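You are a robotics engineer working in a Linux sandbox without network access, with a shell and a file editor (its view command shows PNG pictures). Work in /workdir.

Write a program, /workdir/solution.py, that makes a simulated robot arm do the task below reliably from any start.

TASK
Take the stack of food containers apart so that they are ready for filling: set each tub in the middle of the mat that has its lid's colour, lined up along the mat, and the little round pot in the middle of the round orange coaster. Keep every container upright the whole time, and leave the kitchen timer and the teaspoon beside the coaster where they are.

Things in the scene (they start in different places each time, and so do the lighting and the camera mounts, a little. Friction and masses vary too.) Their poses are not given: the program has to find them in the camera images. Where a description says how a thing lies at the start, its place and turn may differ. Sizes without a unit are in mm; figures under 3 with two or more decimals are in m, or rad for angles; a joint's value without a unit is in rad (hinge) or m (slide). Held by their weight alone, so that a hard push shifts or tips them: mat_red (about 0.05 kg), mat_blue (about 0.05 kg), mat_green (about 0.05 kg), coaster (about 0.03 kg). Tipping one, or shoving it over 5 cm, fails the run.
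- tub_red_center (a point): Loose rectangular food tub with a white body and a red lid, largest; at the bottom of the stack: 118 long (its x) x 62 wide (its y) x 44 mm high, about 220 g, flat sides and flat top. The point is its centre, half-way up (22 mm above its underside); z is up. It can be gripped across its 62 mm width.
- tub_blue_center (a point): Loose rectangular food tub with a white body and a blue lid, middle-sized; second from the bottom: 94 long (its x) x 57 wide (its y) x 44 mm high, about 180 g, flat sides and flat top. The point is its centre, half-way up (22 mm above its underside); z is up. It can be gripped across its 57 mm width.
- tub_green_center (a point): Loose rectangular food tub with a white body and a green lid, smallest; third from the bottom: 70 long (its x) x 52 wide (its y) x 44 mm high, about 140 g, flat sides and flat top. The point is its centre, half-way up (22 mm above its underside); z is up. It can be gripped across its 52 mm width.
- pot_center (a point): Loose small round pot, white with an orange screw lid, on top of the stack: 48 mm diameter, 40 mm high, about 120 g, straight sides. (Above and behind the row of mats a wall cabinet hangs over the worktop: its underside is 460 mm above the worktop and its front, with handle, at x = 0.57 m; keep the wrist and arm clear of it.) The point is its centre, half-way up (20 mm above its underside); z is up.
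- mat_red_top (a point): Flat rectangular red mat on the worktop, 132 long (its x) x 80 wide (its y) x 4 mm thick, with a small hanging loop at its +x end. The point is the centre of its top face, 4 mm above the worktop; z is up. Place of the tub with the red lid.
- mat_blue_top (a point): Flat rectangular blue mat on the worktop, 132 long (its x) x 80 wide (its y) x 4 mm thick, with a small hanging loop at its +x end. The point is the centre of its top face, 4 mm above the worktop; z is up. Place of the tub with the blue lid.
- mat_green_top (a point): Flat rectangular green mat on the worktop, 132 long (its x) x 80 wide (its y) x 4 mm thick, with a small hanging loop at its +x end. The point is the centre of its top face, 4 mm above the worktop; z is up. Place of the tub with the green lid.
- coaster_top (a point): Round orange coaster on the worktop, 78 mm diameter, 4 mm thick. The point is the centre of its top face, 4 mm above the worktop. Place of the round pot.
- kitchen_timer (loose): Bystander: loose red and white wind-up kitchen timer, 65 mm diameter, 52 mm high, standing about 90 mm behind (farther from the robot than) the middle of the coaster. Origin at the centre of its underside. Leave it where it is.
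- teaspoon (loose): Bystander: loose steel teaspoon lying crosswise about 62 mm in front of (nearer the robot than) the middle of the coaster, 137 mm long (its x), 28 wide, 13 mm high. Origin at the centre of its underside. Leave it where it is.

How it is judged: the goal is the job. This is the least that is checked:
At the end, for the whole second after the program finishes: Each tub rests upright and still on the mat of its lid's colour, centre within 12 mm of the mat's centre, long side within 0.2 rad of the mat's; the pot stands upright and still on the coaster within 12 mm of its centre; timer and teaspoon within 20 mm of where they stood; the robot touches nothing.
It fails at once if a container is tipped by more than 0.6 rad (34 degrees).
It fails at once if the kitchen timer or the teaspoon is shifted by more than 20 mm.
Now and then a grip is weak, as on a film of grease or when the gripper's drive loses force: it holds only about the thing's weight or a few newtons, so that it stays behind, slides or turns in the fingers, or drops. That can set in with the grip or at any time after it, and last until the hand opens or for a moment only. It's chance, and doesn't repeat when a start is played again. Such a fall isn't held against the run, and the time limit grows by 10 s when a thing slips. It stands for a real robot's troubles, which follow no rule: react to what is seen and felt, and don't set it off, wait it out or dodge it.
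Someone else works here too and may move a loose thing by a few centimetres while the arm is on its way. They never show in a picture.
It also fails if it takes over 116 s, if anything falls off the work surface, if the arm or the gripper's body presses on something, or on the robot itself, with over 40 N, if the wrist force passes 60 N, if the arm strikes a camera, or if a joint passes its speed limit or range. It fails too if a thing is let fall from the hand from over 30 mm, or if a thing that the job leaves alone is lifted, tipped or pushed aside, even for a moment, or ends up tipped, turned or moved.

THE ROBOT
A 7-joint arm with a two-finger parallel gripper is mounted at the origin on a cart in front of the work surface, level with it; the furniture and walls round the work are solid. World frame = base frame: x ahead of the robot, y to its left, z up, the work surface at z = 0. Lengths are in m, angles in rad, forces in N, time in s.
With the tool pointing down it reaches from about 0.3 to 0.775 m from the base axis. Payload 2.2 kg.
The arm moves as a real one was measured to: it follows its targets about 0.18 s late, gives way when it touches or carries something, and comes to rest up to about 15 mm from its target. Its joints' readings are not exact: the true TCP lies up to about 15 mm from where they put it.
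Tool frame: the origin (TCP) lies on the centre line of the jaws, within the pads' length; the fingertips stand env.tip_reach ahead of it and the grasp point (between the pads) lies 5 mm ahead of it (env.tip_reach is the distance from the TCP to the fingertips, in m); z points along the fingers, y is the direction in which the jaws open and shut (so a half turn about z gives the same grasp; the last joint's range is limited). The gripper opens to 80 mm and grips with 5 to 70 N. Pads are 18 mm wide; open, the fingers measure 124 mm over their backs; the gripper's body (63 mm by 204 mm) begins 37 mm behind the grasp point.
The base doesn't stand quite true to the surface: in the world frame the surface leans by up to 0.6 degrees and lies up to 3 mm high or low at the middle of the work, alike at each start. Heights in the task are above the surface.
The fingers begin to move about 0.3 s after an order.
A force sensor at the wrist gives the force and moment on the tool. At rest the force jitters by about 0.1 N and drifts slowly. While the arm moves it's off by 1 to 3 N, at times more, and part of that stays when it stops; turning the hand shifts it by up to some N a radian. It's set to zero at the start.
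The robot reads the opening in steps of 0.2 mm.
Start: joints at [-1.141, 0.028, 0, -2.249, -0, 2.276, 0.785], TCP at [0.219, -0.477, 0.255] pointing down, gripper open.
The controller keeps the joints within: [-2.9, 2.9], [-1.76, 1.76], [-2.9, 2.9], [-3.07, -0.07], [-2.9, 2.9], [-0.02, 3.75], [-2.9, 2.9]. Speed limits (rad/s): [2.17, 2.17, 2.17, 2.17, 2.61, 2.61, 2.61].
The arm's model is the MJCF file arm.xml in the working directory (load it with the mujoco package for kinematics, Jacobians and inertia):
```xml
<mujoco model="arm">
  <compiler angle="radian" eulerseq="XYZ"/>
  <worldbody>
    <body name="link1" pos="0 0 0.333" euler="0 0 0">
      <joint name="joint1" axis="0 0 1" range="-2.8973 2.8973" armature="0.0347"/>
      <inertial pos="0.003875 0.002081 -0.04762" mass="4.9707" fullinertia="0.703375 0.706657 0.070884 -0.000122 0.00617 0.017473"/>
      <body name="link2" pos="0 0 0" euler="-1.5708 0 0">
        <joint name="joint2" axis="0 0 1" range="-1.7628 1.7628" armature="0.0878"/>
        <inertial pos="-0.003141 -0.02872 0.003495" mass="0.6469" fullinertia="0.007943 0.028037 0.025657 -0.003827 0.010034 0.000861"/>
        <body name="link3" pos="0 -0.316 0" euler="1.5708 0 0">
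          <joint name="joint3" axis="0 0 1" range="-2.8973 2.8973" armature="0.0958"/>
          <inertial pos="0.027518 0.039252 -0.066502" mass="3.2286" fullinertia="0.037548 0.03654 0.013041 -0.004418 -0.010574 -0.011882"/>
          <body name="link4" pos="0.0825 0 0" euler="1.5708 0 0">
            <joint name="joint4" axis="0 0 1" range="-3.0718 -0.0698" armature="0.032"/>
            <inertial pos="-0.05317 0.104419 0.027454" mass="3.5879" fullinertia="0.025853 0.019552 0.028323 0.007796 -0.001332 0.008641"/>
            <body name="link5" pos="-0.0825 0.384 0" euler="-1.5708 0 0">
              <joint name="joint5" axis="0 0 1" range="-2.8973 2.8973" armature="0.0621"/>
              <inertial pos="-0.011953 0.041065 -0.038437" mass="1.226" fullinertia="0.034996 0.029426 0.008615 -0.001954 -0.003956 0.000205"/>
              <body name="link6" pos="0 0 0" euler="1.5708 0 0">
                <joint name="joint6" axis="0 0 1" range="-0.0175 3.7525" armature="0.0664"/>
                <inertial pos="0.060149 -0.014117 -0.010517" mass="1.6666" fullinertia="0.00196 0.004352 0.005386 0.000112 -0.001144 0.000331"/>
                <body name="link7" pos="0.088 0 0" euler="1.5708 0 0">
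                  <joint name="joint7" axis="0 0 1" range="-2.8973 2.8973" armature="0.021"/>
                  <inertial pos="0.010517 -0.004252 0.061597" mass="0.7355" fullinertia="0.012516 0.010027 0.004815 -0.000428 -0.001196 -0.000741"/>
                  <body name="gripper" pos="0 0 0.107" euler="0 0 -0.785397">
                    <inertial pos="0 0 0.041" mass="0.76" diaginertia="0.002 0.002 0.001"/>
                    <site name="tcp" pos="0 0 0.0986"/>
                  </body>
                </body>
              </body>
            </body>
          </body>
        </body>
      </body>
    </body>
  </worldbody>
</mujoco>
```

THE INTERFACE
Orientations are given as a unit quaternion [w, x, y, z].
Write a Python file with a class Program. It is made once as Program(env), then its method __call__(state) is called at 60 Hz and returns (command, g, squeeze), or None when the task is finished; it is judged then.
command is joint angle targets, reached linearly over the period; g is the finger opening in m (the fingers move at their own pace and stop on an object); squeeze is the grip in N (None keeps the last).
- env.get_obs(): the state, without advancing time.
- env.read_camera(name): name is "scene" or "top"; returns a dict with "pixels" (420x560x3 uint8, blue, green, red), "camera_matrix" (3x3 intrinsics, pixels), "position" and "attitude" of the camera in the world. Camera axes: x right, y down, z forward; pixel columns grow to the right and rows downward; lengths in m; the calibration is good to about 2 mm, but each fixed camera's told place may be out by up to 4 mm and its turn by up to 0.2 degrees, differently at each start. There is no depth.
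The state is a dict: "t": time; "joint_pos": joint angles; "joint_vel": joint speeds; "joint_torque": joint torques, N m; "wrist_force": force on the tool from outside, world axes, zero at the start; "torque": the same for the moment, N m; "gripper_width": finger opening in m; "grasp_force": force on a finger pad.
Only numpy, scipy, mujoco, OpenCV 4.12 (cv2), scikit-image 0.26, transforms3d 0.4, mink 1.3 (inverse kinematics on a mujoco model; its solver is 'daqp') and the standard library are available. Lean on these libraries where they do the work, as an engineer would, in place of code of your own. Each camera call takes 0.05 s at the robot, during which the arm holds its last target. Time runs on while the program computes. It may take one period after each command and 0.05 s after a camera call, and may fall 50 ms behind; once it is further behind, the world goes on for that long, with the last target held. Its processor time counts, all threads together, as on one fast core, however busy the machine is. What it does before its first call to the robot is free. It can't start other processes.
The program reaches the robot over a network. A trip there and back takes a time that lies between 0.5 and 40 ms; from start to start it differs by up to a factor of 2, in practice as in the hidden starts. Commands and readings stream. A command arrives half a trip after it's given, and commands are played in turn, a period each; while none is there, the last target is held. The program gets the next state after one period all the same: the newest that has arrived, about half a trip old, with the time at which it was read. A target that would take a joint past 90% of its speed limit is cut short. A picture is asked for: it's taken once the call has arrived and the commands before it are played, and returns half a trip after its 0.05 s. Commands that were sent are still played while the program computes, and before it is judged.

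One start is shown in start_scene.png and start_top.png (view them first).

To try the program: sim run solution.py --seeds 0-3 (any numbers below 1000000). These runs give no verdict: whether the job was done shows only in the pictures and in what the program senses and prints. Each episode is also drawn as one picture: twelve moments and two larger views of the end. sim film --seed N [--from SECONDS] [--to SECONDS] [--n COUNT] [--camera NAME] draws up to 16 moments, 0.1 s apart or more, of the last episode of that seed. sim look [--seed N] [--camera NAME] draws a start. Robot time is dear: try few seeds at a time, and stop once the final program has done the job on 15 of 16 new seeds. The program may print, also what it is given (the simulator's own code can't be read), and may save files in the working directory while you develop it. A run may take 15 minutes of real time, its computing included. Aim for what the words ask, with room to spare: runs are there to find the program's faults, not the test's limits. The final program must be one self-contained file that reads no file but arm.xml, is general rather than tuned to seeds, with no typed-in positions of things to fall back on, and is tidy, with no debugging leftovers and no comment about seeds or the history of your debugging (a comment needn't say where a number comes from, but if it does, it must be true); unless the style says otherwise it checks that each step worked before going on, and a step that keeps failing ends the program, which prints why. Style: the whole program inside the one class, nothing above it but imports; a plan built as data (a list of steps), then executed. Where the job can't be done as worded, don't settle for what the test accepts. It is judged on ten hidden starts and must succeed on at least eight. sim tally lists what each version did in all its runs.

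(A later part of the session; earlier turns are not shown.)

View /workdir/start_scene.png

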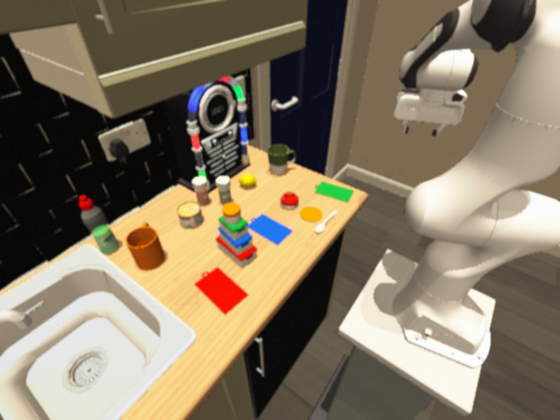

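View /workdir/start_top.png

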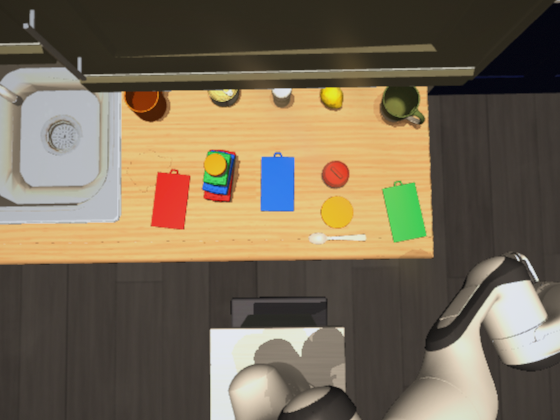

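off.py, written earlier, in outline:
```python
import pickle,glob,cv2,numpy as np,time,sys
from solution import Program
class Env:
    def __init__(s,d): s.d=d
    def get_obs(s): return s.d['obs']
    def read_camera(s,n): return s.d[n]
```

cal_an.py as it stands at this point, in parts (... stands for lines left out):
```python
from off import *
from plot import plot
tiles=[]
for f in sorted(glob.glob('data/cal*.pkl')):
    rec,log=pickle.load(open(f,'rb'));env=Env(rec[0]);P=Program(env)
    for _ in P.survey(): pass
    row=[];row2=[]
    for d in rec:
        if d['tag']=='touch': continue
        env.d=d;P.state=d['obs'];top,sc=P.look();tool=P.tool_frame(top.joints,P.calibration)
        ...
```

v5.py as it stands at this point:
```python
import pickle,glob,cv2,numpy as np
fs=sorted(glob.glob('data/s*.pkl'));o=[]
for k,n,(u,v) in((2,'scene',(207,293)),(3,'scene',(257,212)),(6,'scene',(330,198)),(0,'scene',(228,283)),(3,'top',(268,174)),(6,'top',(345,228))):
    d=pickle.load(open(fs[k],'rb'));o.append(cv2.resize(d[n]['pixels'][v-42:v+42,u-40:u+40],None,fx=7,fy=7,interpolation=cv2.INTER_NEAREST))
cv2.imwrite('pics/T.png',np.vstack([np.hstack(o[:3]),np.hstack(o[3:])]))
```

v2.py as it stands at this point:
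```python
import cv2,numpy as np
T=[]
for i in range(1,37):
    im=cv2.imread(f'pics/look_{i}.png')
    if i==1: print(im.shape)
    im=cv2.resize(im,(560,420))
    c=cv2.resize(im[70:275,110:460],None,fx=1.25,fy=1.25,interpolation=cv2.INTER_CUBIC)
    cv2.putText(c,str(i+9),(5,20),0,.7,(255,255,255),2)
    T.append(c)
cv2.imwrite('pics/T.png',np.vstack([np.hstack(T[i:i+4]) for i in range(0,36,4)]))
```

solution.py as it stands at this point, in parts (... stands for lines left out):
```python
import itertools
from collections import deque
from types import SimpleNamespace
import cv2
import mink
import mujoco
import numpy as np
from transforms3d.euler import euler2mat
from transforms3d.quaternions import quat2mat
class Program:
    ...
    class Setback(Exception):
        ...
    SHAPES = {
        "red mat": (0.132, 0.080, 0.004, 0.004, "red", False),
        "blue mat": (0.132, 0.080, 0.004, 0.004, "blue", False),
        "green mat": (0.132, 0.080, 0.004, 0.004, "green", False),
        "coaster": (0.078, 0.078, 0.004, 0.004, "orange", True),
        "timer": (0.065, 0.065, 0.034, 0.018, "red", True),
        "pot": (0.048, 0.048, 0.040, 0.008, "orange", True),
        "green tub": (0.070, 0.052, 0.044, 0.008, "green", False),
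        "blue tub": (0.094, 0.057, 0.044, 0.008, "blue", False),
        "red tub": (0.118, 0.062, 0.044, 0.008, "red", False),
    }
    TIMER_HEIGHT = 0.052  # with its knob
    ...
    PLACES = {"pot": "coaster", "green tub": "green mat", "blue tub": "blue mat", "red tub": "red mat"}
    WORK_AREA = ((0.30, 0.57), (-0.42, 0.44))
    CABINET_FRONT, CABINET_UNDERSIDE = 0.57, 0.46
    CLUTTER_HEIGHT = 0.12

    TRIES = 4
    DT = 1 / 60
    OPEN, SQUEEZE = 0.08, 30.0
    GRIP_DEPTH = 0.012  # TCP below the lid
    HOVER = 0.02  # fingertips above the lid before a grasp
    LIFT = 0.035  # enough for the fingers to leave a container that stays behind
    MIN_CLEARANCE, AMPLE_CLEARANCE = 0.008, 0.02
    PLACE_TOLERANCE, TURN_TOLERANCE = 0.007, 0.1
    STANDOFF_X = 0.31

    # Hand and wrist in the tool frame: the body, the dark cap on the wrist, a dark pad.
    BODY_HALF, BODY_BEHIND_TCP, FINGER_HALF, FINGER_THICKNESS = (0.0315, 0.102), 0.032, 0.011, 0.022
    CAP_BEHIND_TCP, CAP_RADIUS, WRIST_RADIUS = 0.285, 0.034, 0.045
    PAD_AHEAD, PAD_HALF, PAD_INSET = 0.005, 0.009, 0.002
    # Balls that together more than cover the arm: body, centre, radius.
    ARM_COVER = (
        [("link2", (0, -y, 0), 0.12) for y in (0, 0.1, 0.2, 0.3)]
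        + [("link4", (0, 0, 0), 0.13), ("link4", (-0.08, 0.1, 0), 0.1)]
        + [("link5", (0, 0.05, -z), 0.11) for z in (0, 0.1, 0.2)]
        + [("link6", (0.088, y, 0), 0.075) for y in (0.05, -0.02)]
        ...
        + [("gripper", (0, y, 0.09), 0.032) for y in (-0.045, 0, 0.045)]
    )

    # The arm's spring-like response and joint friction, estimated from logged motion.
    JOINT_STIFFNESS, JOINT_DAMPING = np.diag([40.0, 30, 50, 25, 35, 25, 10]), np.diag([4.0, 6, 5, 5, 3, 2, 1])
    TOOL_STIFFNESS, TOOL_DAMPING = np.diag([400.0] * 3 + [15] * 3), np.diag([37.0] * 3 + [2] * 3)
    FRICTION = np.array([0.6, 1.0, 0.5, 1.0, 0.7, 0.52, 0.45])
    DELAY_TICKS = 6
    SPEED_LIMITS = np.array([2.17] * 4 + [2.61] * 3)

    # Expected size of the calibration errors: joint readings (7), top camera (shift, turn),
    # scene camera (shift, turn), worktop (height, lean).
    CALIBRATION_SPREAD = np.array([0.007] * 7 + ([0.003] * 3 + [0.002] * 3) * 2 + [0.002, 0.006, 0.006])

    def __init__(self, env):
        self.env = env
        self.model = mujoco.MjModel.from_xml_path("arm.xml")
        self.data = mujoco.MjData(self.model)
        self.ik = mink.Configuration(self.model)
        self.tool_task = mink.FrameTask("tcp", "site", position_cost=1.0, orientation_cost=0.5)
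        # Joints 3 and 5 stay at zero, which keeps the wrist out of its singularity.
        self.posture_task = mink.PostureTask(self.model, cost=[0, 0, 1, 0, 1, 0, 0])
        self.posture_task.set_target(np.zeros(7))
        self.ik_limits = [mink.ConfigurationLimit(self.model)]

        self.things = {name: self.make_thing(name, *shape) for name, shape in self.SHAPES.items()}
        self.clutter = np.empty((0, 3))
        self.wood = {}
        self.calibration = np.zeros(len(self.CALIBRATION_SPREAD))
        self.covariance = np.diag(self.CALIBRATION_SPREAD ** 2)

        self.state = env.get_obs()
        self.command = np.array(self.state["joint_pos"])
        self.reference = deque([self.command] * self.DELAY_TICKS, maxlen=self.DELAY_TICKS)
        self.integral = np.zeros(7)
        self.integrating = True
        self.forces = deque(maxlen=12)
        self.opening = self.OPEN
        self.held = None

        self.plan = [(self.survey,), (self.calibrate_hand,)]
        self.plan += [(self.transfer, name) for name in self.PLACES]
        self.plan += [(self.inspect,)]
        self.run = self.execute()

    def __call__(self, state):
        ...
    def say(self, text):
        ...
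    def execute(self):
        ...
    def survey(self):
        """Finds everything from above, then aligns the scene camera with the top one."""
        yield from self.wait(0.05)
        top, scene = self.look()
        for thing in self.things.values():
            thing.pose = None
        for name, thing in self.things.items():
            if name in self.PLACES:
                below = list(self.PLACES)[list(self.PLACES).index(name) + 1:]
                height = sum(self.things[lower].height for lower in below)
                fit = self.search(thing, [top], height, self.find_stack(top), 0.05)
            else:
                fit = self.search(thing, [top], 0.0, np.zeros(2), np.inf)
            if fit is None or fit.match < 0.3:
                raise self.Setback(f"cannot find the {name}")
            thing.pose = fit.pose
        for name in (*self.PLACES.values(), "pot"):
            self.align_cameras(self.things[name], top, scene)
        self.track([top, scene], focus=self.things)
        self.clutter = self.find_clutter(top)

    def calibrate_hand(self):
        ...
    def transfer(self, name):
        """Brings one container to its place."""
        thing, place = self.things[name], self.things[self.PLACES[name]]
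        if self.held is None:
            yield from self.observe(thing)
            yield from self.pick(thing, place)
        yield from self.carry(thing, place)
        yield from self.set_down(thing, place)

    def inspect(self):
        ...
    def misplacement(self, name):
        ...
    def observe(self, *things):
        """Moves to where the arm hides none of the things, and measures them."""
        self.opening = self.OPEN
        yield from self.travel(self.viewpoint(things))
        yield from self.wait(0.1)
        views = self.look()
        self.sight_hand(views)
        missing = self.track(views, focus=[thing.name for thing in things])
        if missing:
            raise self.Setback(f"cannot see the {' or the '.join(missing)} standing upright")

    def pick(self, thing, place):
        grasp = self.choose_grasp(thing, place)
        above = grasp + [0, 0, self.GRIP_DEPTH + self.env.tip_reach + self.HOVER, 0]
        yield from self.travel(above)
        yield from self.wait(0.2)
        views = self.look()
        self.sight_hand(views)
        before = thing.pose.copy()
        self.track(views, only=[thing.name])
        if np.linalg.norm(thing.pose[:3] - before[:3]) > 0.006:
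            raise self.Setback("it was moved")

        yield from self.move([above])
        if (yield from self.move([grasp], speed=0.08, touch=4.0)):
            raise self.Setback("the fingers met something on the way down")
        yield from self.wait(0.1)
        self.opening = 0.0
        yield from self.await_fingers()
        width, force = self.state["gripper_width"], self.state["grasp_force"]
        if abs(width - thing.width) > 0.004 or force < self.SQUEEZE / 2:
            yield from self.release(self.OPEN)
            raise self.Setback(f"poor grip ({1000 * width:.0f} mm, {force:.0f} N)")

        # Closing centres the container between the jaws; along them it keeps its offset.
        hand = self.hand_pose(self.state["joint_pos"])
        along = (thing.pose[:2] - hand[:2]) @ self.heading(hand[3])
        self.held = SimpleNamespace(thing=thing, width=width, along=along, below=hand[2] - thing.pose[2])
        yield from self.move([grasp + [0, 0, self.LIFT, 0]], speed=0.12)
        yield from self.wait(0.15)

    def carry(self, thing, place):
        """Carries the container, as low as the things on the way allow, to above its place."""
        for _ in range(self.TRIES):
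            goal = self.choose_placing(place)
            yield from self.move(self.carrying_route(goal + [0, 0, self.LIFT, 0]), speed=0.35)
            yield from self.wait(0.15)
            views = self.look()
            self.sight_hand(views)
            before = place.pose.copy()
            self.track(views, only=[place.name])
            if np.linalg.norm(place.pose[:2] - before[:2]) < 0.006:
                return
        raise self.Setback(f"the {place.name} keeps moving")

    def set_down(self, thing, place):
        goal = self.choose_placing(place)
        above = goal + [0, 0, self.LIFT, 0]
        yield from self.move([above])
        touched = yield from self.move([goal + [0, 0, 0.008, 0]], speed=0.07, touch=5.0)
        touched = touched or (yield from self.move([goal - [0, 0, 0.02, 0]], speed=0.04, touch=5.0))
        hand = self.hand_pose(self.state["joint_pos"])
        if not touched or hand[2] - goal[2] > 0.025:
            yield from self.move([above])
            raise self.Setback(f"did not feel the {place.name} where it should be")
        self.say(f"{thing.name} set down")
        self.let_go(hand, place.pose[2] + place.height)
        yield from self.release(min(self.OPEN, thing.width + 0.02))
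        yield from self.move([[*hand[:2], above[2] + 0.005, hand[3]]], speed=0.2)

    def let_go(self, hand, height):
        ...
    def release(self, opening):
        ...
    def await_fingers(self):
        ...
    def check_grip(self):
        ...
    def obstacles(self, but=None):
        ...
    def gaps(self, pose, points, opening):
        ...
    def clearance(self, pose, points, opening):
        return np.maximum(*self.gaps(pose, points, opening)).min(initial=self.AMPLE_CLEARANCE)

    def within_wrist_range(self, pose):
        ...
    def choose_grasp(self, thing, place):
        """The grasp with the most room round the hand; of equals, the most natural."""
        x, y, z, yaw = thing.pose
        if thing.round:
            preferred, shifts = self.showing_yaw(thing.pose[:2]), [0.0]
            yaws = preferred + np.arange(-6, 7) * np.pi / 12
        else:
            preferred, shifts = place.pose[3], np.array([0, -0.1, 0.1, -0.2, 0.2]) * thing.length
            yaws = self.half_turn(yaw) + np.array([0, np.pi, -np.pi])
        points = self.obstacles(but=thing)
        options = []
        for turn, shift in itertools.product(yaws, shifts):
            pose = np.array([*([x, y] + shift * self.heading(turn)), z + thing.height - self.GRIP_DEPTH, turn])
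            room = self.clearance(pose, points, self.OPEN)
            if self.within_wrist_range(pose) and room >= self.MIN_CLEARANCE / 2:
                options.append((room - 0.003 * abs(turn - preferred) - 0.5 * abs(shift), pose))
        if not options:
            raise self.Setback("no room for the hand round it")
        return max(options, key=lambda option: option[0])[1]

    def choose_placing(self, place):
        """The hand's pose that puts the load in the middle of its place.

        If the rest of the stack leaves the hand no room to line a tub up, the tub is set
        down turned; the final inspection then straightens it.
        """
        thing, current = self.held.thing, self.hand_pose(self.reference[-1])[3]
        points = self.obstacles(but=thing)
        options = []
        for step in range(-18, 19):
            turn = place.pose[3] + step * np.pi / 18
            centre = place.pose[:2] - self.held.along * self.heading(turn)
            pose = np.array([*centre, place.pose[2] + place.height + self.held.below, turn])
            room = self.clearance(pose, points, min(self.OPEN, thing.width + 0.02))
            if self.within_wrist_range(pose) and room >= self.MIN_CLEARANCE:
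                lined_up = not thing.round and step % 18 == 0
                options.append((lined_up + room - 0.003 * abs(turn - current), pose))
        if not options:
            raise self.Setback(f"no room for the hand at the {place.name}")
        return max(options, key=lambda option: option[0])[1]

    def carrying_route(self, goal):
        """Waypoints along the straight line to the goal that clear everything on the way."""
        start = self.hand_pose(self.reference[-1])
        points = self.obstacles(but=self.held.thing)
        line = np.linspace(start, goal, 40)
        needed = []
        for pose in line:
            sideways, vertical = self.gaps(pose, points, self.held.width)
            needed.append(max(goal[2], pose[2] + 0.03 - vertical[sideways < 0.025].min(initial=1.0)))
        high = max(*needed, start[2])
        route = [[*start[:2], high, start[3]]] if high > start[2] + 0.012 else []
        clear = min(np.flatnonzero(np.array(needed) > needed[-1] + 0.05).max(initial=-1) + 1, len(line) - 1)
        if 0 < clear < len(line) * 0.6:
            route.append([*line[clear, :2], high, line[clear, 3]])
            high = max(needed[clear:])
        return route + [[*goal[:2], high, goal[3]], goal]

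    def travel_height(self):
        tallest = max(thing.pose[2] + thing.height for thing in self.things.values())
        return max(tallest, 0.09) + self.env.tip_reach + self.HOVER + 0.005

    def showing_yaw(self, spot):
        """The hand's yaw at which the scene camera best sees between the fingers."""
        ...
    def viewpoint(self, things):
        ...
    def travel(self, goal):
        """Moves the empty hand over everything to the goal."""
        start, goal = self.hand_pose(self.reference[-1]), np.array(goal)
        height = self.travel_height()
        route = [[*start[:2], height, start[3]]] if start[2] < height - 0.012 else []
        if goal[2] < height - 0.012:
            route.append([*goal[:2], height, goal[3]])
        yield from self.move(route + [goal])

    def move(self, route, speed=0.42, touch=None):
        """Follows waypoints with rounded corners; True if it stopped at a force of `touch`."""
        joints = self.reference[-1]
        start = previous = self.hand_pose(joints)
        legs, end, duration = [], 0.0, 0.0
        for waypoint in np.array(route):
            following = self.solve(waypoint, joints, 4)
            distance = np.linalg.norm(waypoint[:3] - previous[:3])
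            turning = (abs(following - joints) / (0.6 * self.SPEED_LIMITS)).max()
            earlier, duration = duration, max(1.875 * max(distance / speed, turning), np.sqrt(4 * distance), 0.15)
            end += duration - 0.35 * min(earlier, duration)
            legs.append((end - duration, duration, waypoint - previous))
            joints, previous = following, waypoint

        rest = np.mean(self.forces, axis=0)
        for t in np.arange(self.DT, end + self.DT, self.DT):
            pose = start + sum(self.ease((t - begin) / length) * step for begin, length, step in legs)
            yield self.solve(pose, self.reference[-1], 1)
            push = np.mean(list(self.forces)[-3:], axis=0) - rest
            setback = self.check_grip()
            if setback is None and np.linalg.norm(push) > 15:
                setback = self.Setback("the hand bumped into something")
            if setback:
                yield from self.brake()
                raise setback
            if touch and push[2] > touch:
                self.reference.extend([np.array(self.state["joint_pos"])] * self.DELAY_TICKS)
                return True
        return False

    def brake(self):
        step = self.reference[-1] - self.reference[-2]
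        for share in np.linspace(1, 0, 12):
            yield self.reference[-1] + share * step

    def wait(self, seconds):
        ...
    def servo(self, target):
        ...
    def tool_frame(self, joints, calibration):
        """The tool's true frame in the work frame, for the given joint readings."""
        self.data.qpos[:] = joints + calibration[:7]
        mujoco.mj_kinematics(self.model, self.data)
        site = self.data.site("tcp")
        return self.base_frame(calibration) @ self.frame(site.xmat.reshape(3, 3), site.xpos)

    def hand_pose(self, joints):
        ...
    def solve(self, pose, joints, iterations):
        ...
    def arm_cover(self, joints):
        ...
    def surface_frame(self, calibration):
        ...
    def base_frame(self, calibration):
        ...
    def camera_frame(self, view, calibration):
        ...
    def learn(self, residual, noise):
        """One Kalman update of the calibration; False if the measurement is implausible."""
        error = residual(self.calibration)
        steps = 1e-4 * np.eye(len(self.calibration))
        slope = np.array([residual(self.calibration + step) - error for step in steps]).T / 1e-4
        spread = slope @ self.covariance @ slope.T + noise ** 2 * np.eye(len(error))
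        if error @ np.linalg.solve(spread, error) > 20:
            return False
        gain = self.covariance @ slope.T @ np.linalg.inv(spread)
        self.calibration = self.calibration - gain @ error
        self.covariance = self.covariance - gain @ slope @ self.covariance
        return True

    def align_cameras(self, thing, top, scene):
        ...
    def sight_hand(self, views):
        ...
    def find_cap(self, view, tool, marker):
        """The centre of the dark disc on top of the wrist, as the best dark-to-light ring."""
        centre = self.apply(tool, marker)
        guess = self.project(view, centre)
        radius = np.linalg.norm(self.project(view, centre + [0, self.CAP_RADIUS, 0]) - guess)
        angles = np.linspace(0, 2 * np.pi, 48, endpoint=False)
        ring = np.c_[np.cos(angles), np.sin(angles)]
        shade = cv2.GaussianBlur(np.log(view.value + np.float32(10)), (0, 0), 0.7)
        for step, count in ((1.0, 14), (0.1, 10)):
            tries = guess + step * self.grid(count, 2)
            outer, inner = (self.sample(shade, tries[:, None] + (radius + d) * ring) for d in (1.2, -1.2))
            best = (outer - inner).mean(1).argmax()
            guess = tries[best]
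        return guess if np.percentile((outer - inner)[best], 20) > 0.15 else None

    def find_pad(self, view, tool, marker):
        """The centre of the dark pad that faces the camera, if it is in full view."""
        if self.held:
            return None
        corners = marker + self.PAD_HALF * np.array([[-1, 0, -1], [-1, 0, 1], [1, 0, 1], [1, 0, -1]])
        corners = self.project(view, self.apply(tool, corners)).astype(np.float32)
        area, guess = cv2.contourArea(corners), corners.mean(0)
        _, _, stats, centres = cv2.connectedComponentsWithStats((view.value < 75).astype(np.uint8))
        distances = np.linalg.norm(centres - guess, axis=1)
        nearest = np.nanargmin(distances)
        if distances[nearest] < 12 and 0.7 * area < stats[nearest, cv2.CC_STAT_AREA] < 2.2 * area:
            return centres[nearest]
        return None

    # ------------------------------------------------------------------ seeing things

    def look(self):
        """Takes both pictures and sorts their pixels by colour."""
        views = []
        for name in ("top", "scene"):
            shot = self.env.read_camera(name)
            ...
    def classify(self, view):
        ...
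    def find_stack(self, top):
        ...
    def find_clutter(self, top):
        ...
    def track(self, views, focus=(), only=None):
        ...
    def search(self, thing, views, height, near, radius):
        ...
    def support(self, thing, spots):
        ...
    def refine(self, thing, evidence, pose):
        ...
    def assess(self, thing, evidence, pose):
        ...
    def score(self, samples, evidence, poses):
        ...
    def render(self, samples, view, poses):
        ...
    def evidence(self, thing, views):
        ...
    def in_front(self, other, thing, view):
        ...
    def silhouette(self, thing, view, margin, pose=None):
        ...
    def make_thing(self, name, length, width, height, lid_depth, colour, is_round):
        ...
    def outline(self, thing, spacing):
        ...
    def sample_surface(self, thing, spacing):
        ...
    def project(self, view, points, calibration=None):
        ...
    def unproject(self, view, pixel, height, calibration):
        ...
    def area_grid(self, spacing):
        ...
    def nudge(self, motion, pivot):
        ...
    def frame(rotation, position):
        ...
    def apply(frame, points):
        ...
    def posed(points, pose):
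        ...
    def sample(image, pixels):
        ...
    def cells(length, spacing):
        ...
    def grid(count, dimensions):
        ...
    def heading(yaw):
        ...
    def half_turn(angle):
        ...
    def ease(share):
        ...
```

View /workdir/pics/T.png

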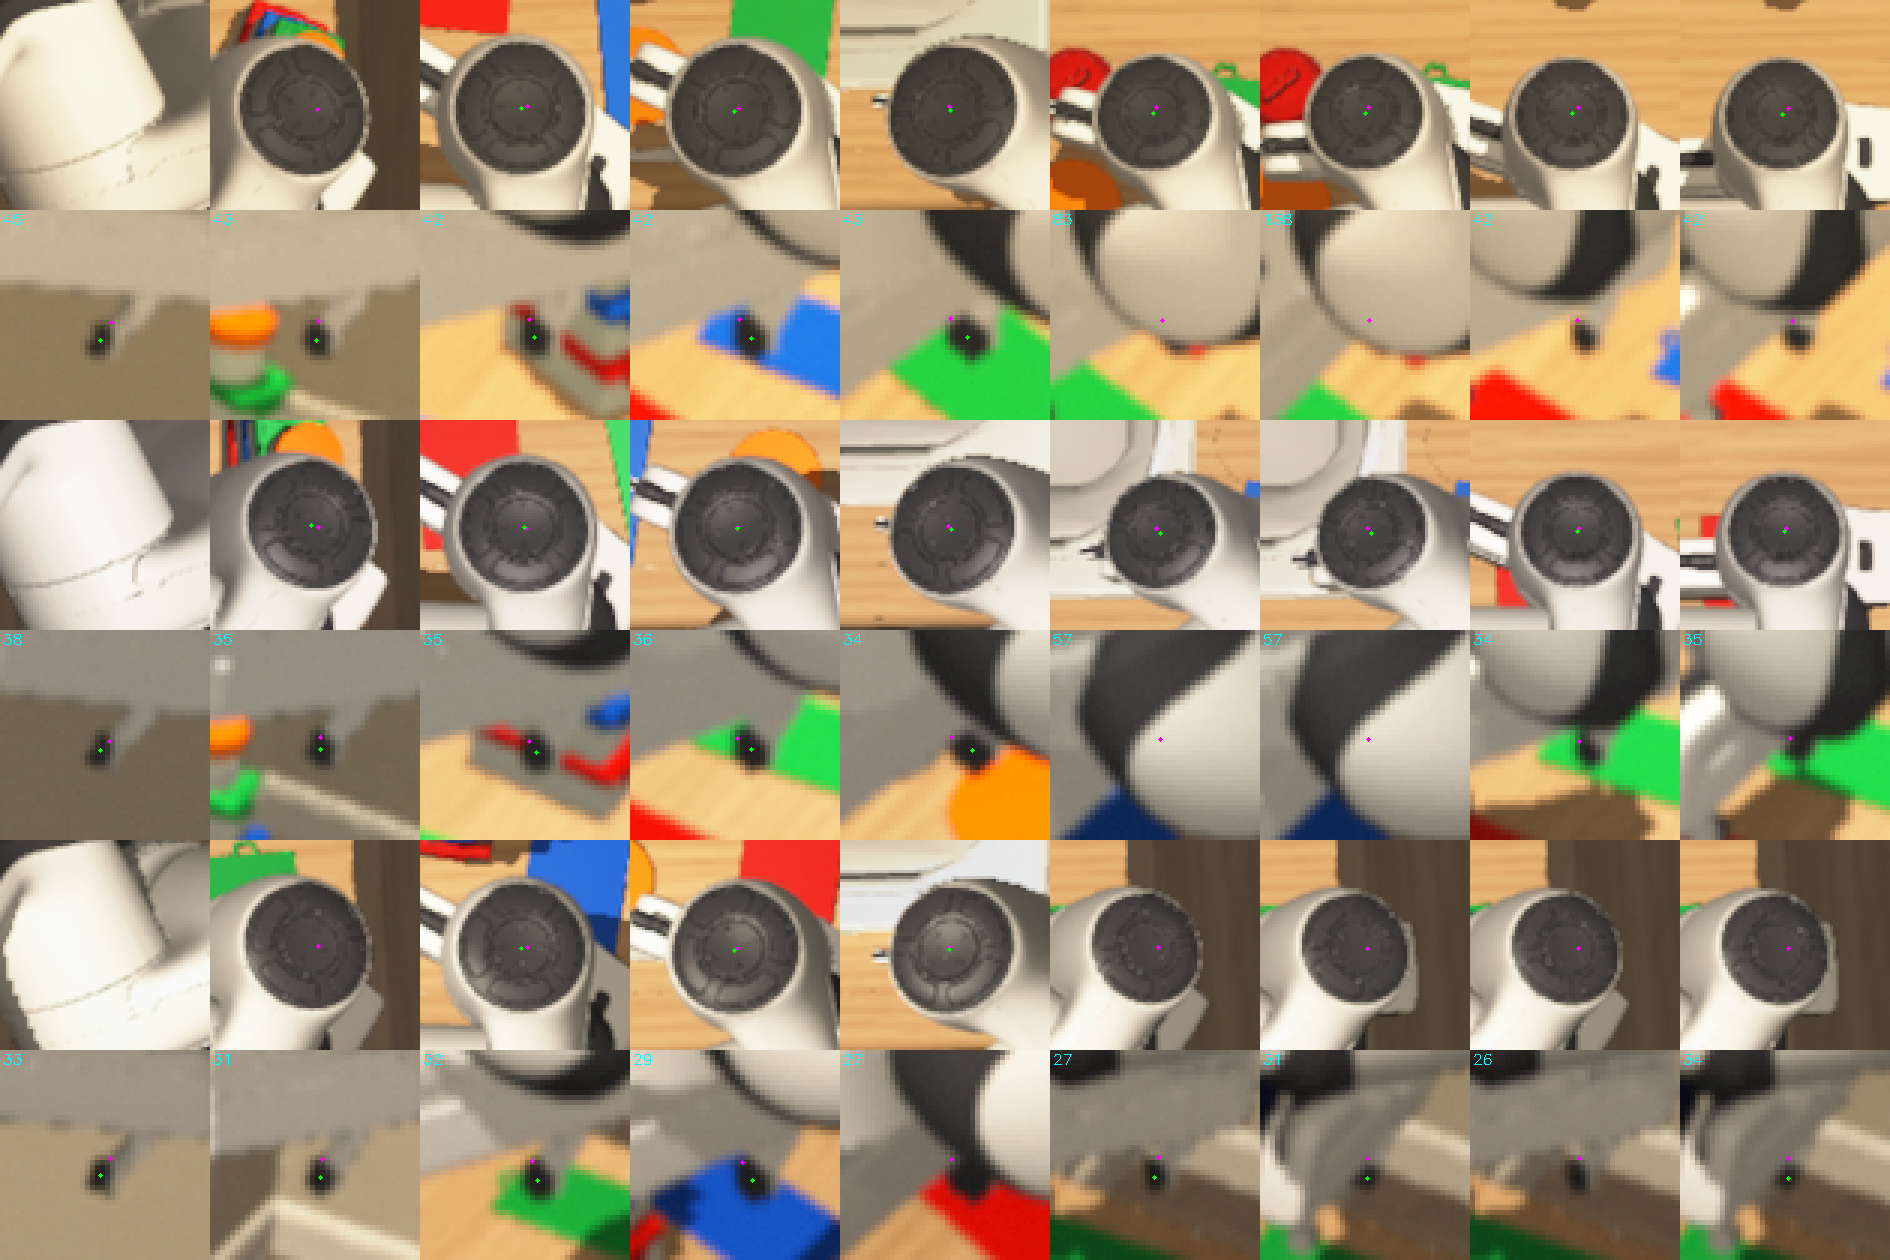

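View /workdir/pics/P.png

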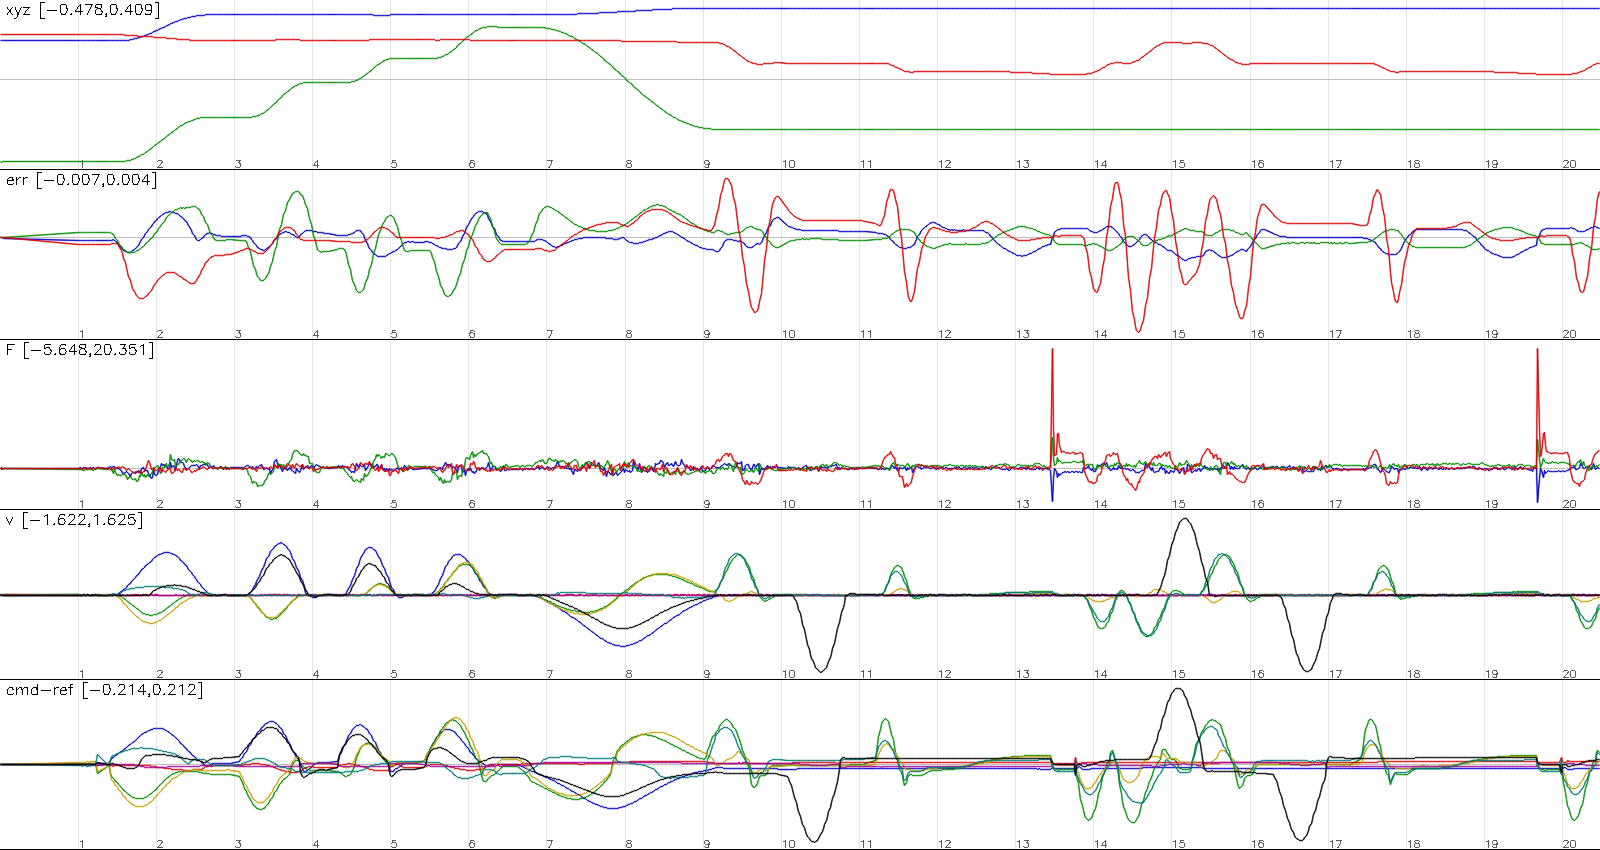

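```bash
cd /workdir; python - <<'E'
s=open('solution.py').read()
a=s.index("        _, _, stats, centres = cv2.conn");b=s.index("    # ------------------------------------------------------------------ seeing")
s=s[:a]+'''        tries = np.round(guess) + self.grid(7, 2)
        value = view.value.astype(np.float32)
        u, v = tries[self.sample(cv2.blur(value, (3, 3)), tries[None]).argmin()].astype(int)
        darkness = np.maximum(min(value[v, u], 55) + 30 - value, 0)
        labels = cv2.connectedComponents((darkness > 0).astype(np.uint8))[1]
        rows, columns = np.nonzero(labels == labels[v, u])
        if labels[v, u] and 0.7 * area < len(rows) < 1.6 * area + 8:
            return np.average(np.c_[columns, rows], axis=0, weights=darkness[rows, columns])
        return None

'''+s[b:]
s=s.replace("np.percentile((outer - inner)[best], 20) > 0.15","np.percentile((outer - inner)[best], 35) > 0.2")
open('solution.py','w').write(s)
E
cat > cal_fit.py <<'E'
from off import *
import mujoco
from scipy.optimize import least_squares
runs=[]
for f in sorted(glob.glob('data/cal*.pkl')):
    rec,log=pickle.load(open(f,'rb'));env=Env(rec[0]);P=Program(env)
    for _ in P.survey(): pass
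    obs=[]
    for d in rec:
        q=d['obs']['joint_pos'];P.data.qpos[:]=q;mujoco.mj_forward(P.model,P.data);g=P.data.qfrc_bias.copy()
        if d['tag']=='touch': obs.append(('touch',None,q,g,None,0));continue
        env.d=d;P.state=d['obs'];top,sc=P.look();tool=P.tool_frame(top.joints,P.calibration);tool[2,3]-=.005
        side=-np.sign((P.scene_position-tool[:3,3])@tool[:3,1]);cap=np.array([0,0,-P.CAP_BEHIND_TCP]);pad=np.array([0,side*(sc.opening/2+P.PAD_INSET),P.PAD_AHEAD])
        px=P.find_cap(top,tool,cap)
        if px is not None:
            obs.append(('cap',top,q,g,px,0))
        px=P.find_pad(sc,tool,pad)
        if px is not None: obs.append(('pad',sc,q,g,px,side))
    runs.append((P,obs,P.calibration.copy(),np.linalg.cholesky(P.covariance)))
def res(x,show=False,mode=0):
    sh=x[:8];out=[(sh-[.285,.005,.002,0,0,0,0,0])/[.01,.005,.003,.003,1,1,1,.003]]
    for k,(P,obs,c0,L) in enumerate(runs):
        z=x[8+22*k:30+22*k];c=c0+L@z;out.append(z)
        if show: print('joints',(c[:7]*1e3).round(1),'top',(c[7:13]*1e3).round(1),'surf',(c[19:]*1e3).round(1),'chi',(z@z).round(1))
        for kind,v,q,g,px,side in obs:
            T=P.tool_frame(q-mode*g*np.array([sh[4]]*2+[sh[5]]*2+[sh[6]]*3)*1e-3,c)
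            if kind=='touch': r=np.array([(P.apply(T,np.array([0,0,.0136]))[2]-.004)/.001])
            elif kind=='cap':
                rad=np.array([np.cos(q[0]),np.sin(q[0]),0]);r=(P.project(v,P.apply(T,np.array([0,0,-sh[0]]))+sh[3]*rad,c)-px)/.3
            else: r=(P.project(v,P.apply(T,np.array([sh[7],side*(v.opening/2+sh[2]),sh[1]])),c)-px)/.3
            out.append(r)
            if show:
                P.data.qpos[:]=q;mujoco.mj_kinematics(P.model,P.data);n=P.data.site_xpos[0]
                print('   ',kind,n.round(2),(r*(1 if kind=='touch' else .3)).round(2),'off',((T[:3,3]-n)*1e3).round(1))
    return np.concatenate(out)
for mode in(0,1):
    r=least_squares(res,np.r_[.285,.005,.002,0,0,0,0,0,np.zeros(22*len(runs))],kwargs=dict(mode=mode),x_scale='jac')
    print('MODE',mode,r.cost*2,r.x[:8],np.sqrt(np.diag(np.linalg.inv(r.jac.T@r.jac)))[:8]);res(r.x,mode==1,mode)
E
OMP_NUM_THREADS=1 python cal_fit.py
```

```text
MODE 0 33.74385177136537 [ 0.2833  0.0047  0.0025 -0.0011 -0.      0.      0.     -0.0023] [0.0022 0.0015 0.0013 0.0012 1.     1.     1.     0.0015]
MODE 1 22.75764206078813 [ 0.2823  0.0027  0.0004  0.0008  0.199   0.5214  0.4735 -0.0015] [0.0023 0.0018 0.0014 0.0013 0.0823 0.21   0.9762 0.0015]
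joints [ 4.5 -0.   1.4 -4.5  2.9 -1.2  0.2] top [-1.7  1.9  0.3  1.3  0.5 -0.4] surf [ 0.2 -1.4 -0.9] chi 1.6
    pad [ 0.22 -0.48  0.25] [-0.1  0. ] off [-2.6 11.6 -9.4]
    cap [ 0.37 -0.22  0.22] [-0.05 -0.1 ] off [-7.5  9.9 -7.5]
    pad [ 0.37 -0.22  0.22] [ 0.16 -0.14] off [-7.5  9.9 -7.5]
    cap [ 0.37 -0.02  0.22] [0.05 0.03] off [-9.5  6.5 -6.9]
    pad [ 0.37 -0.02  0.22] [0.14 0.03] off [-9.5  6.5 -6.9]
    cap [0.37 0.12 0.22] [-0.02  0.06] off [-10.1   3.9  -7.1]
    pad [0.37 0.12 0.22] [-0.01  0.04] off [-10.1   3.9  -7.1]
    cap [0.37 0.3  0.22] [-0.05 -0.07] off [-10.    1.4  -8.3]
    pad [0.37 0.3  0.22] [-0.12 -0.02] off [-10.    1.4  -8.3]
    cap [0.46 0.14 0.09] [0.01 0.03] off [-11.3   3.8  -6.6]
    cap [0.46 0.14 0.09] [-0.09  0.04] off [-11.3   3.8  -6.5]
    touch [0.45 0.14 0.02] [0.06] off [-11.4   3.7  -5.8]
    cap [0.52 0.   0.09] [0.17 0.01] off [-11.1   6.6  -7.5]
    cap [0.52 0.   0.09] [-0.02  0.02] off [-11.2   6.6  -7.5]
    touch [0.52 0.   0.02] [-0.27] off [-11.5   6.5  -6.8]
joints [ 3.5 -0.4  3.  -2.8  2.  -3.5  0.2] top [ 0.5 -1.7 -0.9 -1.7  0.6 -0.3] surf [0.7 4.7 0.4] chi 2.4
    pad [ 0.22 -0.48  0.25] [-0.07  0.22] off [  0.1   2.9 -10.6]
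    cap [ 0.37 -0.22  0.23] [ 0.13 -0.2 ] off [-4.9  1.2 -8.2]
    pad [ 0.37 -0.22  0.23] [ 0.17 -0.07] off [-4.9  1.2 -8.2]
    cap [ 0.37 -0.02  0.23] [-0.04  0.16] off [-6.9 -2.1 -6.9]
    pad [ 0.37 -0.02  0.23] [ 0.11 -0.02] off [-6.9 -2.1 -6.9]
    cap [0.37 0.12 0.23] [0.1  0.17] off [-7.5 -4.6 -6.7]
    pad [0.37 0.12 0.23] [-0.17 -0.03] off [-7.5 -4.6 -6.7]
    cap [0.37 0.3  0.22] [ 0.02 -0.08] off [-7.6 -6.9 -7.3]
    pad [0.37 0.3  0.22] [-0.07  0.02] off [-7.6 -6.9 -7.3]
    cap [0.43 0.3  0.09] [0. 0.] off [-8.9 -6.4 -6.9]
    cap [0.43 0.3  0.09] [-0.09 -0.09] off [-8.9 -6.4 -6.9]
    touch [0.43 0.3  0.02] [-0.47] off [-9.2 -6.4 -6.3]
    cap [ 0.45 -0.01  0.09] [-0.05  0.03] off [-8.  -1.3 -6.3]
    cap [ 0.45 -0.01  0.09] [-0.05  0.04] off [-8.1 -1.3 -6.3]
    touch [ 0.45 -0.01  0.02] [0.49] off [-8.1 -1.1 -5.6]
joints [ 1.8  0.2  3.9 -1.6  1.5 -6.2 -0. ] top [ 1.  -0.2  0.5  0.3 -1.2 -1.3] surf [-1.4  2.7 -0.8] chi 4.1
    pad [ 0.22 -0.48  0.25] [-0.16  0.33] off [  1.5   7.3 -11.7]
    cap [ 0.37 -0.22  0.22] [ 0.11 -0.18] off [-3.   5.4 -8.8]
    pad [ 0.37 -0.22  0.22] [0.09 0.01] off [-3.   5.4 -8.8]
    cap [ 0.37 -0.02  0.22] [-0.07 -0.21] off [-4.7  1.9 -7.5]
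    pad [ 0.37 -0.02  0.22] [-0.12 -0.03] off [-4.7  1.9 -7.5]
    cap [0.37 0.12 0.22] [-0.21  0.01] off [-5.  -0.6 -7.3]
    pad [0.37 0.12 0.22] [-0.11  0.11] off [-5.  -0.6 -7.3]
    cap [0.37 0.3  0.22] [0.23 0.19] off [-4.7 -2.9 -7.9]
    pad [ 0.41 -0.29  0.09] [ 0.3 -0.2] off [-2.8  7.2 -8.8]
    cap [ 0.41 -0.29  0.09] [-0.12  0.22] off [-2.8  7.2 -8.8]
    touch [ 0.41 -0.29  0.03] [0.33] off [-2.8  7.5 -8.2]
    pad [ 0.41 -0.29  0.09] [ 0.09 -0.26] off [-2.8  7.2 -8.8]
    cap [ 0.41 -0.29  0.09] [0.08 0.02] off [-2.8  7.2 -8.8]
    touch [ 0.41 -0.29  0.03] [0.31] off [-2.8  7.5 -8.2]
```

```bash
cd /workdir; python - <<'E'
s=open('solution.py').read()
def rep(a,b):
    global s
    assert s.count(a)==1,(a,s.count(a)); s=s.replace(a,b)
def between(a,b,new):
    global s
    i=s.index(a);j=s.index(b,i); s=s[:i]+new+s[j:]
rep("GRIP_DEPTH = 0.012","GRIP_DEPTH = 0.01")
rep("    MIN_CLEARANCE, AMPLE_CLEARANCE = 0.008, 0.02\n","    RELEASE_PLAY = 0.016  # how much wider than the container the jaws open to let go\n    LEAST_ROOM, FAIR_ROOM, AMPLE_ROOM = 0.003, 0.008, 0.02\n")
rep("initial=self.AMPLE_CLEARANCE","initial=self.AMPLE_ROOM")
rep("room >= self.MIN_CLEARANCE / 2","room >= self.LEAST_ROOM")
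rep("room >= self.MIN_CLEARANCE:","room >= self.LEAST_ROOM:")
rep("lined_up = not thing.round and step % 18 == 0","lined_up = not thing.round and step % 18 == 0 and room >= self.FAIR_ROOM")
s=s.replace("min(self.OPEN, thing.width + 0.02)","thing.width + self.RELEASE_PLAY")
rep("    CAP_BEHIND_TCP, CAP_RADIUS, WRIST_RADIUS = 0.285, 0.034, 0.045\n","    WRIST_TOP, WRIST_RADIUS = 0.288, 0.045\n    CAP_BEHIND_TCP, CAP_RADIUS = 0.282, 0.034\n")
rep("0.005, 0.009, 0.002","0.003, 0.009, 0.001")
rep("    DELAY_TICKS = 6\n","    SAG = np.array([0, 0.006, 0, -0.012, 0, -0.003, 0])  # under its own weight, unseen by the readings\n    DELAY_TICKS = 6\n")
rep("joints + calibration[:7]","joints + self.SAG + calibration[:7]")
rep("[0.007] * 7","[0.005] * 7")
rep('''        yield from self.carry(thing, place)
        yield from self.set_down(thing, place)''','''        goal = yield from self.carry(place)
        yield from self.set_down(thing, place, goal)''')
between("        above = grasp + [0, 0, self.GRIP","        yield from self.wait(0.1)\n        self.opening = 0.0",'''        *descent, above = self.way_up(grasp, thing.pose[2] + thing.height + self.HOVER + self.env.tip_reach)
        yield from self.travel(above)
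        if (yield from self.has_moved(thing)):
            raise self.Setback("it was moved")

        yield from self.move([above])
        if (yield from self.move(descent[::-1] + [grasp], speed=0.07, touch=4.0)):
            raise self.Setback("the fingers met something on the way down")
''')
rep("self.move([grasp + [0, 0, self.LIFT, 0]], speed=0.12)","self.move(self.way_up(grasp, grasp[2] + self.LIFT), speed=0.12)")
between("    def carry(","        above = goal + [0, 0, self.LIFT, 0]",'''    def has_moved(self, thing):
        """A last look before going down: corrects the hand's pose and checks the thing's."""
        yield from self.wait(0.2)
        views = self.look()
        self.sight_hand(views)
        before = thing.pose.copy()
        self.track(views, only=[thing.name])
        return np.linalg.norm(thing.pose[:2] - before[:2]) > 0.004

    def carry(self, place):
        """Carries the load to above its place; returns the hand's pose for setting it down."""
        for _ in range(self.TRIES):
            goal = self.choose_placing(place)
            yield from self.move(self.carrying_route(goal + [0, 0, self.LIFT, 0]), speed=0.35)
            if not (yield from self.has_moved(place)):
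                return goal
        raise self.Setback(f"the {place.name} keeps moving")

    def set_down(self, thing, place, goal):
''')
rep("speed=0.07, touch=5.0","speed=0.07, touch=4.5")
rep("speed=0.04, touch=5.0","speed=0.035, touch=4.5")
rep("self.HOVER + 0.005","self.HOVER")
rep("route = [[*start[:2], height, start[3]]] if start[2] < height - 0.012 else []","route = self.way_up(start, height) if start[2] < height - 0.012 else []")
rep("route = [[*start[:2], high, start[3]]] if high > start[2] + 0.012 else []","route = self.way_up(start, high) if high > start[2] + 0.012 else []")
rep("    def travel_height(self):",'''    def way_up(self, pose, height):
        """Waypoints up to a height, first backing out from under the cabinet if need be."""
        raised = np.array([*pose[:2], height, pose[3]])
        overlap = pose[0] + self.WRIST_RADIUS + 0.008 - self.CABINET_FRONT
        if overlap <= 0 or height + self.WRIST_TOP < self.CABINET_UNDERSIDE - 0.004:
            return [raised]
        back = -overlap * np.array([1, np.clip(np.tan(pose[3]), -1, 1), 0, 0])
        eased = pose + [0, 0, 0.005, 0]
        return [eased, eased + back, raised + back]

    def travel_height(self):''')
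between("            setback = self.check_grip()","        return False\n\n    def brake",'''            if touch and push[2] > touch:
                self.reference.extend([np.array(self.state["joint_pos"])] * self.DELAY_TICKS)
                return True
            setback = self.check_grip()
            if setback is None and np.linalg.norm(push) > 15:
                setback = self.Setback("the hand bumped into something")
            if setback:
                yield from self.brake()
                raise setback
''')
rep("        self.integrating = True\n","")
rep("        yield from self.wait(0.05)\n        top, scene = self.look()\n","        yield from self.wait(0.05)\n        top, scene = views = self.look()\n")
rep("        self.track([top, scene], focus=self.things)\n","        self.track(views, focus=self.things)\n        self.sight_hand(views)\n")
open('solution.py','w').write(s)
E
cat > cal_eval.py <<'E'
from off import *
for f in sorted(glob.glob('data/cal*.pkl')):
    rec,log=pickle.load(open(f,'rb'));env=Env(rec[0]);P=Program(env)
    for _ in P.survey(): pass
    T=[d['obs']['joint_pos'] for d in rec if d['tag']=='touch']
    def show(t): print(t,*[((P.hand_pose(q)[:3]-[0,0,.0176])*1e3).round(1) for q in T])
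    show('survey')
    for d in [rec[2],rec[3]]+[d for d in rec[1:] if d['tag']!='touch']:
        env.d=d;P.state=d['obs'];show(P.sight_hand(P.look()))
E
python cal_eval.py
cat > dry.py <<'E'
from off import *
from types import SimpleNamespace as N
d0=pickle.load(open(sorted(glob.glob('data/s*.pkl'))[1],'rb'))
for i in range(1,len(glob.glob('pics/look_*.png'))+1):
    d=dict(d0);d['top']=dict(d0['top'],pixels=cv2.imread(f'pics/look_{i}.png'),position=np.array([.33,.012,1.433]),attitude=np.array([.026,-.7045,.7085,-.031]))
    P=Program(Env(d));tr=P.track;P.align_cameras=lambda*a:0;P.track=lambda v,**k:tr(v[:1],**k);P.sight_hand=lambda v:0
    try:
        for _ in P.survey(): pass
        o=f"{i+9} stack {P.things['red tub'].pose.round(2)}"
        for n,p in P.PLACES.items():
            t,p=P.things[n],P.things[p];g=P.choose_grasp(t,p);r=P.clearance(g,P.obstacles(t),.08)
            al=(t.pose[:2]-g[:2])@P.heading(g[3])
            P.held=N(thing=t,width=t.width,along=al,below=g[2]-t.pose[2]);P.reference.append(P.solve(g,P.reference[-1],6))
            h=P.choose_placing(p);r2=P.clearance(h,P.obstacles(t),t.width+.016);P.let_go(h,.004)
            o+=f" | {n[:3]} {r*1e3:2.0f}{'*' if abs(al)>.001 else ' '} {r2*1e3:2.0f} {h[3]-p.pose[3]:5.2f}"
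        print(o)
    except P.Setback as e: print(i+9,'SETBACK',e,o)
E
OMP_NUM_THREADS=1 python dry.py
```

```text
survey [441.9 141.1  -1.9] [505.2   8.3  -1.8]
2 [441.5 142.2  -1.1] [504.9   9.3  -1.1]
2 [441.3 142.   -1.3] [504.8   9.2  -1.2]
2 [441.4 142.   -1.2] [504.8   9.2  -1.1]
2 [441.5 142.1  -1.2] [504.9   9.2  -1.1]
2 [441.4 142.   -1.2] [504.8   9.2  -1.1]
2 [441.  142.1  -1.5] [504.4   9.3  -1.4]
1 [441.6 142.3  -1.4] [505.1   9.4  -1.2]
1 [441.9 142.4  -1.3] [505.4   9.5  -1. ]
1 [442.  142.4  -1.3] [505.5   9.5  -1. ]
1 [442.  142.4  -1.3] [505.5   9.5  -1. ]
survey [420.7 294.2  -0.4] [443.7  -9.3  -0.2]
2 [419.2 292.8  -1.1] [442.2  -9.9  -0.5]
2 [418.1 292.7  -1.2] [441.4  -9.7  -0.5]
2 [418.3 292.7  -1. ] [441.4  -9.7  -0.3]
2 [418.3 292.7  -1. ] [441.4  -9.7  -0.3]
2 [418.  292.7  -1. ] [441.2  -9.6  -0.3]
2 [417.6 292.7  -1.2] [440.9  -9.6  -0.4]
1 [418.1 292.9  -1.1] [441.3  -9.5  -0.3]
1 [418.2 292.9  -1.1] [441.4  -9.5  -0.3]
1 [418.6 293.   -1.4] [441.9  -9.7  -0.6]
1 [418.7 293.   -1.5] [442.2  -9.8  -0.8]
survey [ 401.1 -282.5    2.4] [ 401.  -282.6    2.3]
2 [ 401.  -281.8    2. ] [ 400.9 -281.9    2. ]
2 [ 400.9 -281.7    1.9] [ 400.8 -281.7    1.9]
2 [ 400.9 -281.6    1.9] [ 400.8 -281.7    1.9]
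2 [ 400.9 -281.6    1.9] [ 400.8 -281.7    1.9]
2 [ 400.8 -281.6    1.9] [ 400.7 -281.6    1.9]
1 [ 400.6 -281.3    2.3] [ 400.5 -281.4    2.2]
2 [ 401.7 -281.8    1.9] [ 401.6 -281.9    1.9]
1 [ 401.6 -281.6    2. ] [ 401.5 -281.7    2. ]
2 [ 401.8 -281.8    1.7] [ 401.7 -281.8    1.7]
1 [ 401.7 -281.6    1.7] [ 401.6 -281.7    1.7]
10 stack [ 0.5   0.3   0.   -0.21] | pot 16  16  0.35 | gre 20  20  0.00 | blu 20  20  0.00 | red 20* 20  0.00
11 stack [ 0.46 -0.33  0.   -0.13] | pot 16  20 -0.35 | gre 20  20  0.00 | blu 20  20  0.00 | red 20  18  0.00
12 stack [0.42 0.01 0.   0.04] | pot 16  20 -0.17 | gre 20  11  0.00 | blu 20  18  0.00 | red 20  20  0.00
13 stack [ 0.55 -0.24  0.   -1.32] | pot 16  20 -0.52 | gre 20  20  0.00 | blu 10* 20  0.00 | red  7* 20  0.00
14 stack [0.5  0.28 0.   1.31] | pot 16  20  0.00 | gre 20  20  0.00 | blu 12* 20  0.00 | red 10* 18  0.00
15 stack [ 0.49 -0.01  0.    0.28] | pot 16  20 -0.35 | gre 20  10  0.00 | blu 20  20  0.00 | red 18  18  0.00
16 stack [ 0.47 -0.16  0.   -0.12] | pot 16  20 -0.17 | gre 20  20  0.00 | blu 20  20  0.00 | red 18  20  0.00
17 stack [0.43 0.03 0.   0.13] | pot 16  20 -0.35 | gre 20  20  0.00 | blu 20  18  0.00 | red 20  20  0.00
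18 stack [0.52 0.21 0.   1.12] | pot 16  20 -0.17 | gre 20  20  0.00 | blu 20  20  0.00 | red 18  18  0.00
19 stack [ 0.43 -0.14  0.    0.01] | pot 16  20 -0.35 | gre 20  20  0.00 | blu 20  20  0.00 | red 20  20  0.00
20 stack [0.5  0.03 0.   0.17] | pot 16  20 -0.17 | gre 20  20 -0.87 | blu 16  20  0.00 | red 17  20  0.00
21 stack [ 0.34  0.32  0.   -1.51] | pot 16  20 -0.17 | gre 20  20  1.57 | blu 20  20  3.14 | red 20  20  3.14
22 stack [ 0.44 -0.28  0.   -1.36] | pot 16  20 -0.35 | gre 20  18  0.00 | blu 20  20  0.00 | red 20  20  0.00
23 stack [ 0.46 -0.26  0.    0.01] | pot 16  20 -0.35 | gre 20  20  0.87 | blu 16  20  0.00 | red 12  20  0.00
24 stack [0.52 0.28 0.   0.04] | pot 16  20  0.00 | gre 20  20  0.00 | blu 19  20  0.00 | red 16  18  0.00
25 stack [0.45 0.04 0.   0.79] | pot 16  16 -0.52 | gre 20  20  0.00 | blu 20  18  0.00 | red 20  20  0.00
26 stack [ 0.45 -0.13  0.    0.23] | pot 16  14 -0.70 | gre 20  20  0.00 | blu 20  20  0.00 | red 20  20  0.00
27 stack [ 0.45 -0.29  0.   -0.25] | pot 16  20 -0.35 | gre 20  20  0.00 | blu 20  18  0.00 | red 20  20  0.00
28 stack [ 0.5   0.03  0.   -0.61] | pot 16  20 -0.17 | gre 20  20  0.00 | blu 20  15  0.00 | red 20  20  0.00
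29 stack [ 0.48 -0.03  0.   -0.26] | pot 16  20 -0.35 | gre 20  18  0.00 | blu 20  20  0.00 | red 14  20  0.00
30 stack [ 0.5  -0.03  0.    0.19] | pot 16  20 -0.35 | gre 20  20  0.00 | blu 20  20  0.00 | red 18  18  0.00
31 stack [0.51 0.13 0.   0.45] | pot 16  20 -0.17 | gre 20  20  1.05 | blu 20  20  0.00 | red 18  20  0.00
32 stack [0.42 0.32 0.   0.03] | pot 16  20  0.00 | gre 20  20  0.00 | blu 20  20  0.00 | red 20  20  0.00
33 stack [ 0.49 -0.29  0.   -0.49] | pot 16  20 -0.17 | gre 20  20 -0.52 | blu 20  20  0.00 | red 20  18  0.00
34 stack [0.43 0.33 0.   0.26] | pot 16  20  0.00 | gre 20  20  0.00 | blu 20  20  0.00 | red 20  20  0.00
35 stack [ 0.45 -0.01  0.   -0.15] | pot 16  19 -0.35 | gre 20  18  0.00 | blu 20  20  0.00 | red 18  20  0.00
36 stack [ 0.41 -0.02  0.   -0.08] | pot 16  20 -0.17 | gre 20  20 -0.87 | blu 20  20  0.00 | red 18  20  0.00
37 stack [ 0.45 -0.2   0.   -0.05] | pot 16  14  0.87 | gre 20  13  0.00 | blu 20* 20  0.00 | red 14  20  0.00
38 stack [0.44 0.17 0.   0.29] | pot 16  20 -0.17 | gre 20  12  0.00 | blu 20  20  0.00 | red 18  18  0.00
39 stack [ 0.48  0.15  0.   -0.03] | pot 16  14  0.70 | gre 20  20  0.00 | blu 20  20  0.00 | red 14  20  0.00
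40 stack [ 0.51  0.31  0.   -0.03] | pot 16  20  0.00 | gre 20  20  0.00 | blu 20  20  0.00 | red 20  20  0.00
41 stack [ 0.44 -0.12  0.    0.15] | pot 16  20 -0.35 | gre 20  20  0.70 | blu 20  20  0.00 | red 18  20  0.00
42 stack [ 0.46 -0.01  0.    1.19] | pot 16  20 -0.35 | gre 20  18  0.00 | blu 20  20  0.00 | red 20  15  0.00
43 stack [0.5  0.16 0.   0.07] | pot 16  20 -0.17 | gre 20  20  0.00 | blu 20  20  0.00 | red 20  20  0.00
44 stack [ 0.38  0.16  0.   -0.71] | pot 16  20 -0.35 | gre 20  20 -0.87 | blu 20  18  0.00 | red 18  20  0.00
45 stack [0.42 0.31 0.   0.23] | pot 16  20  0.00 | gre 20  20  0.00 | blu 20  20  0.00 | red 18  20  0.00
```

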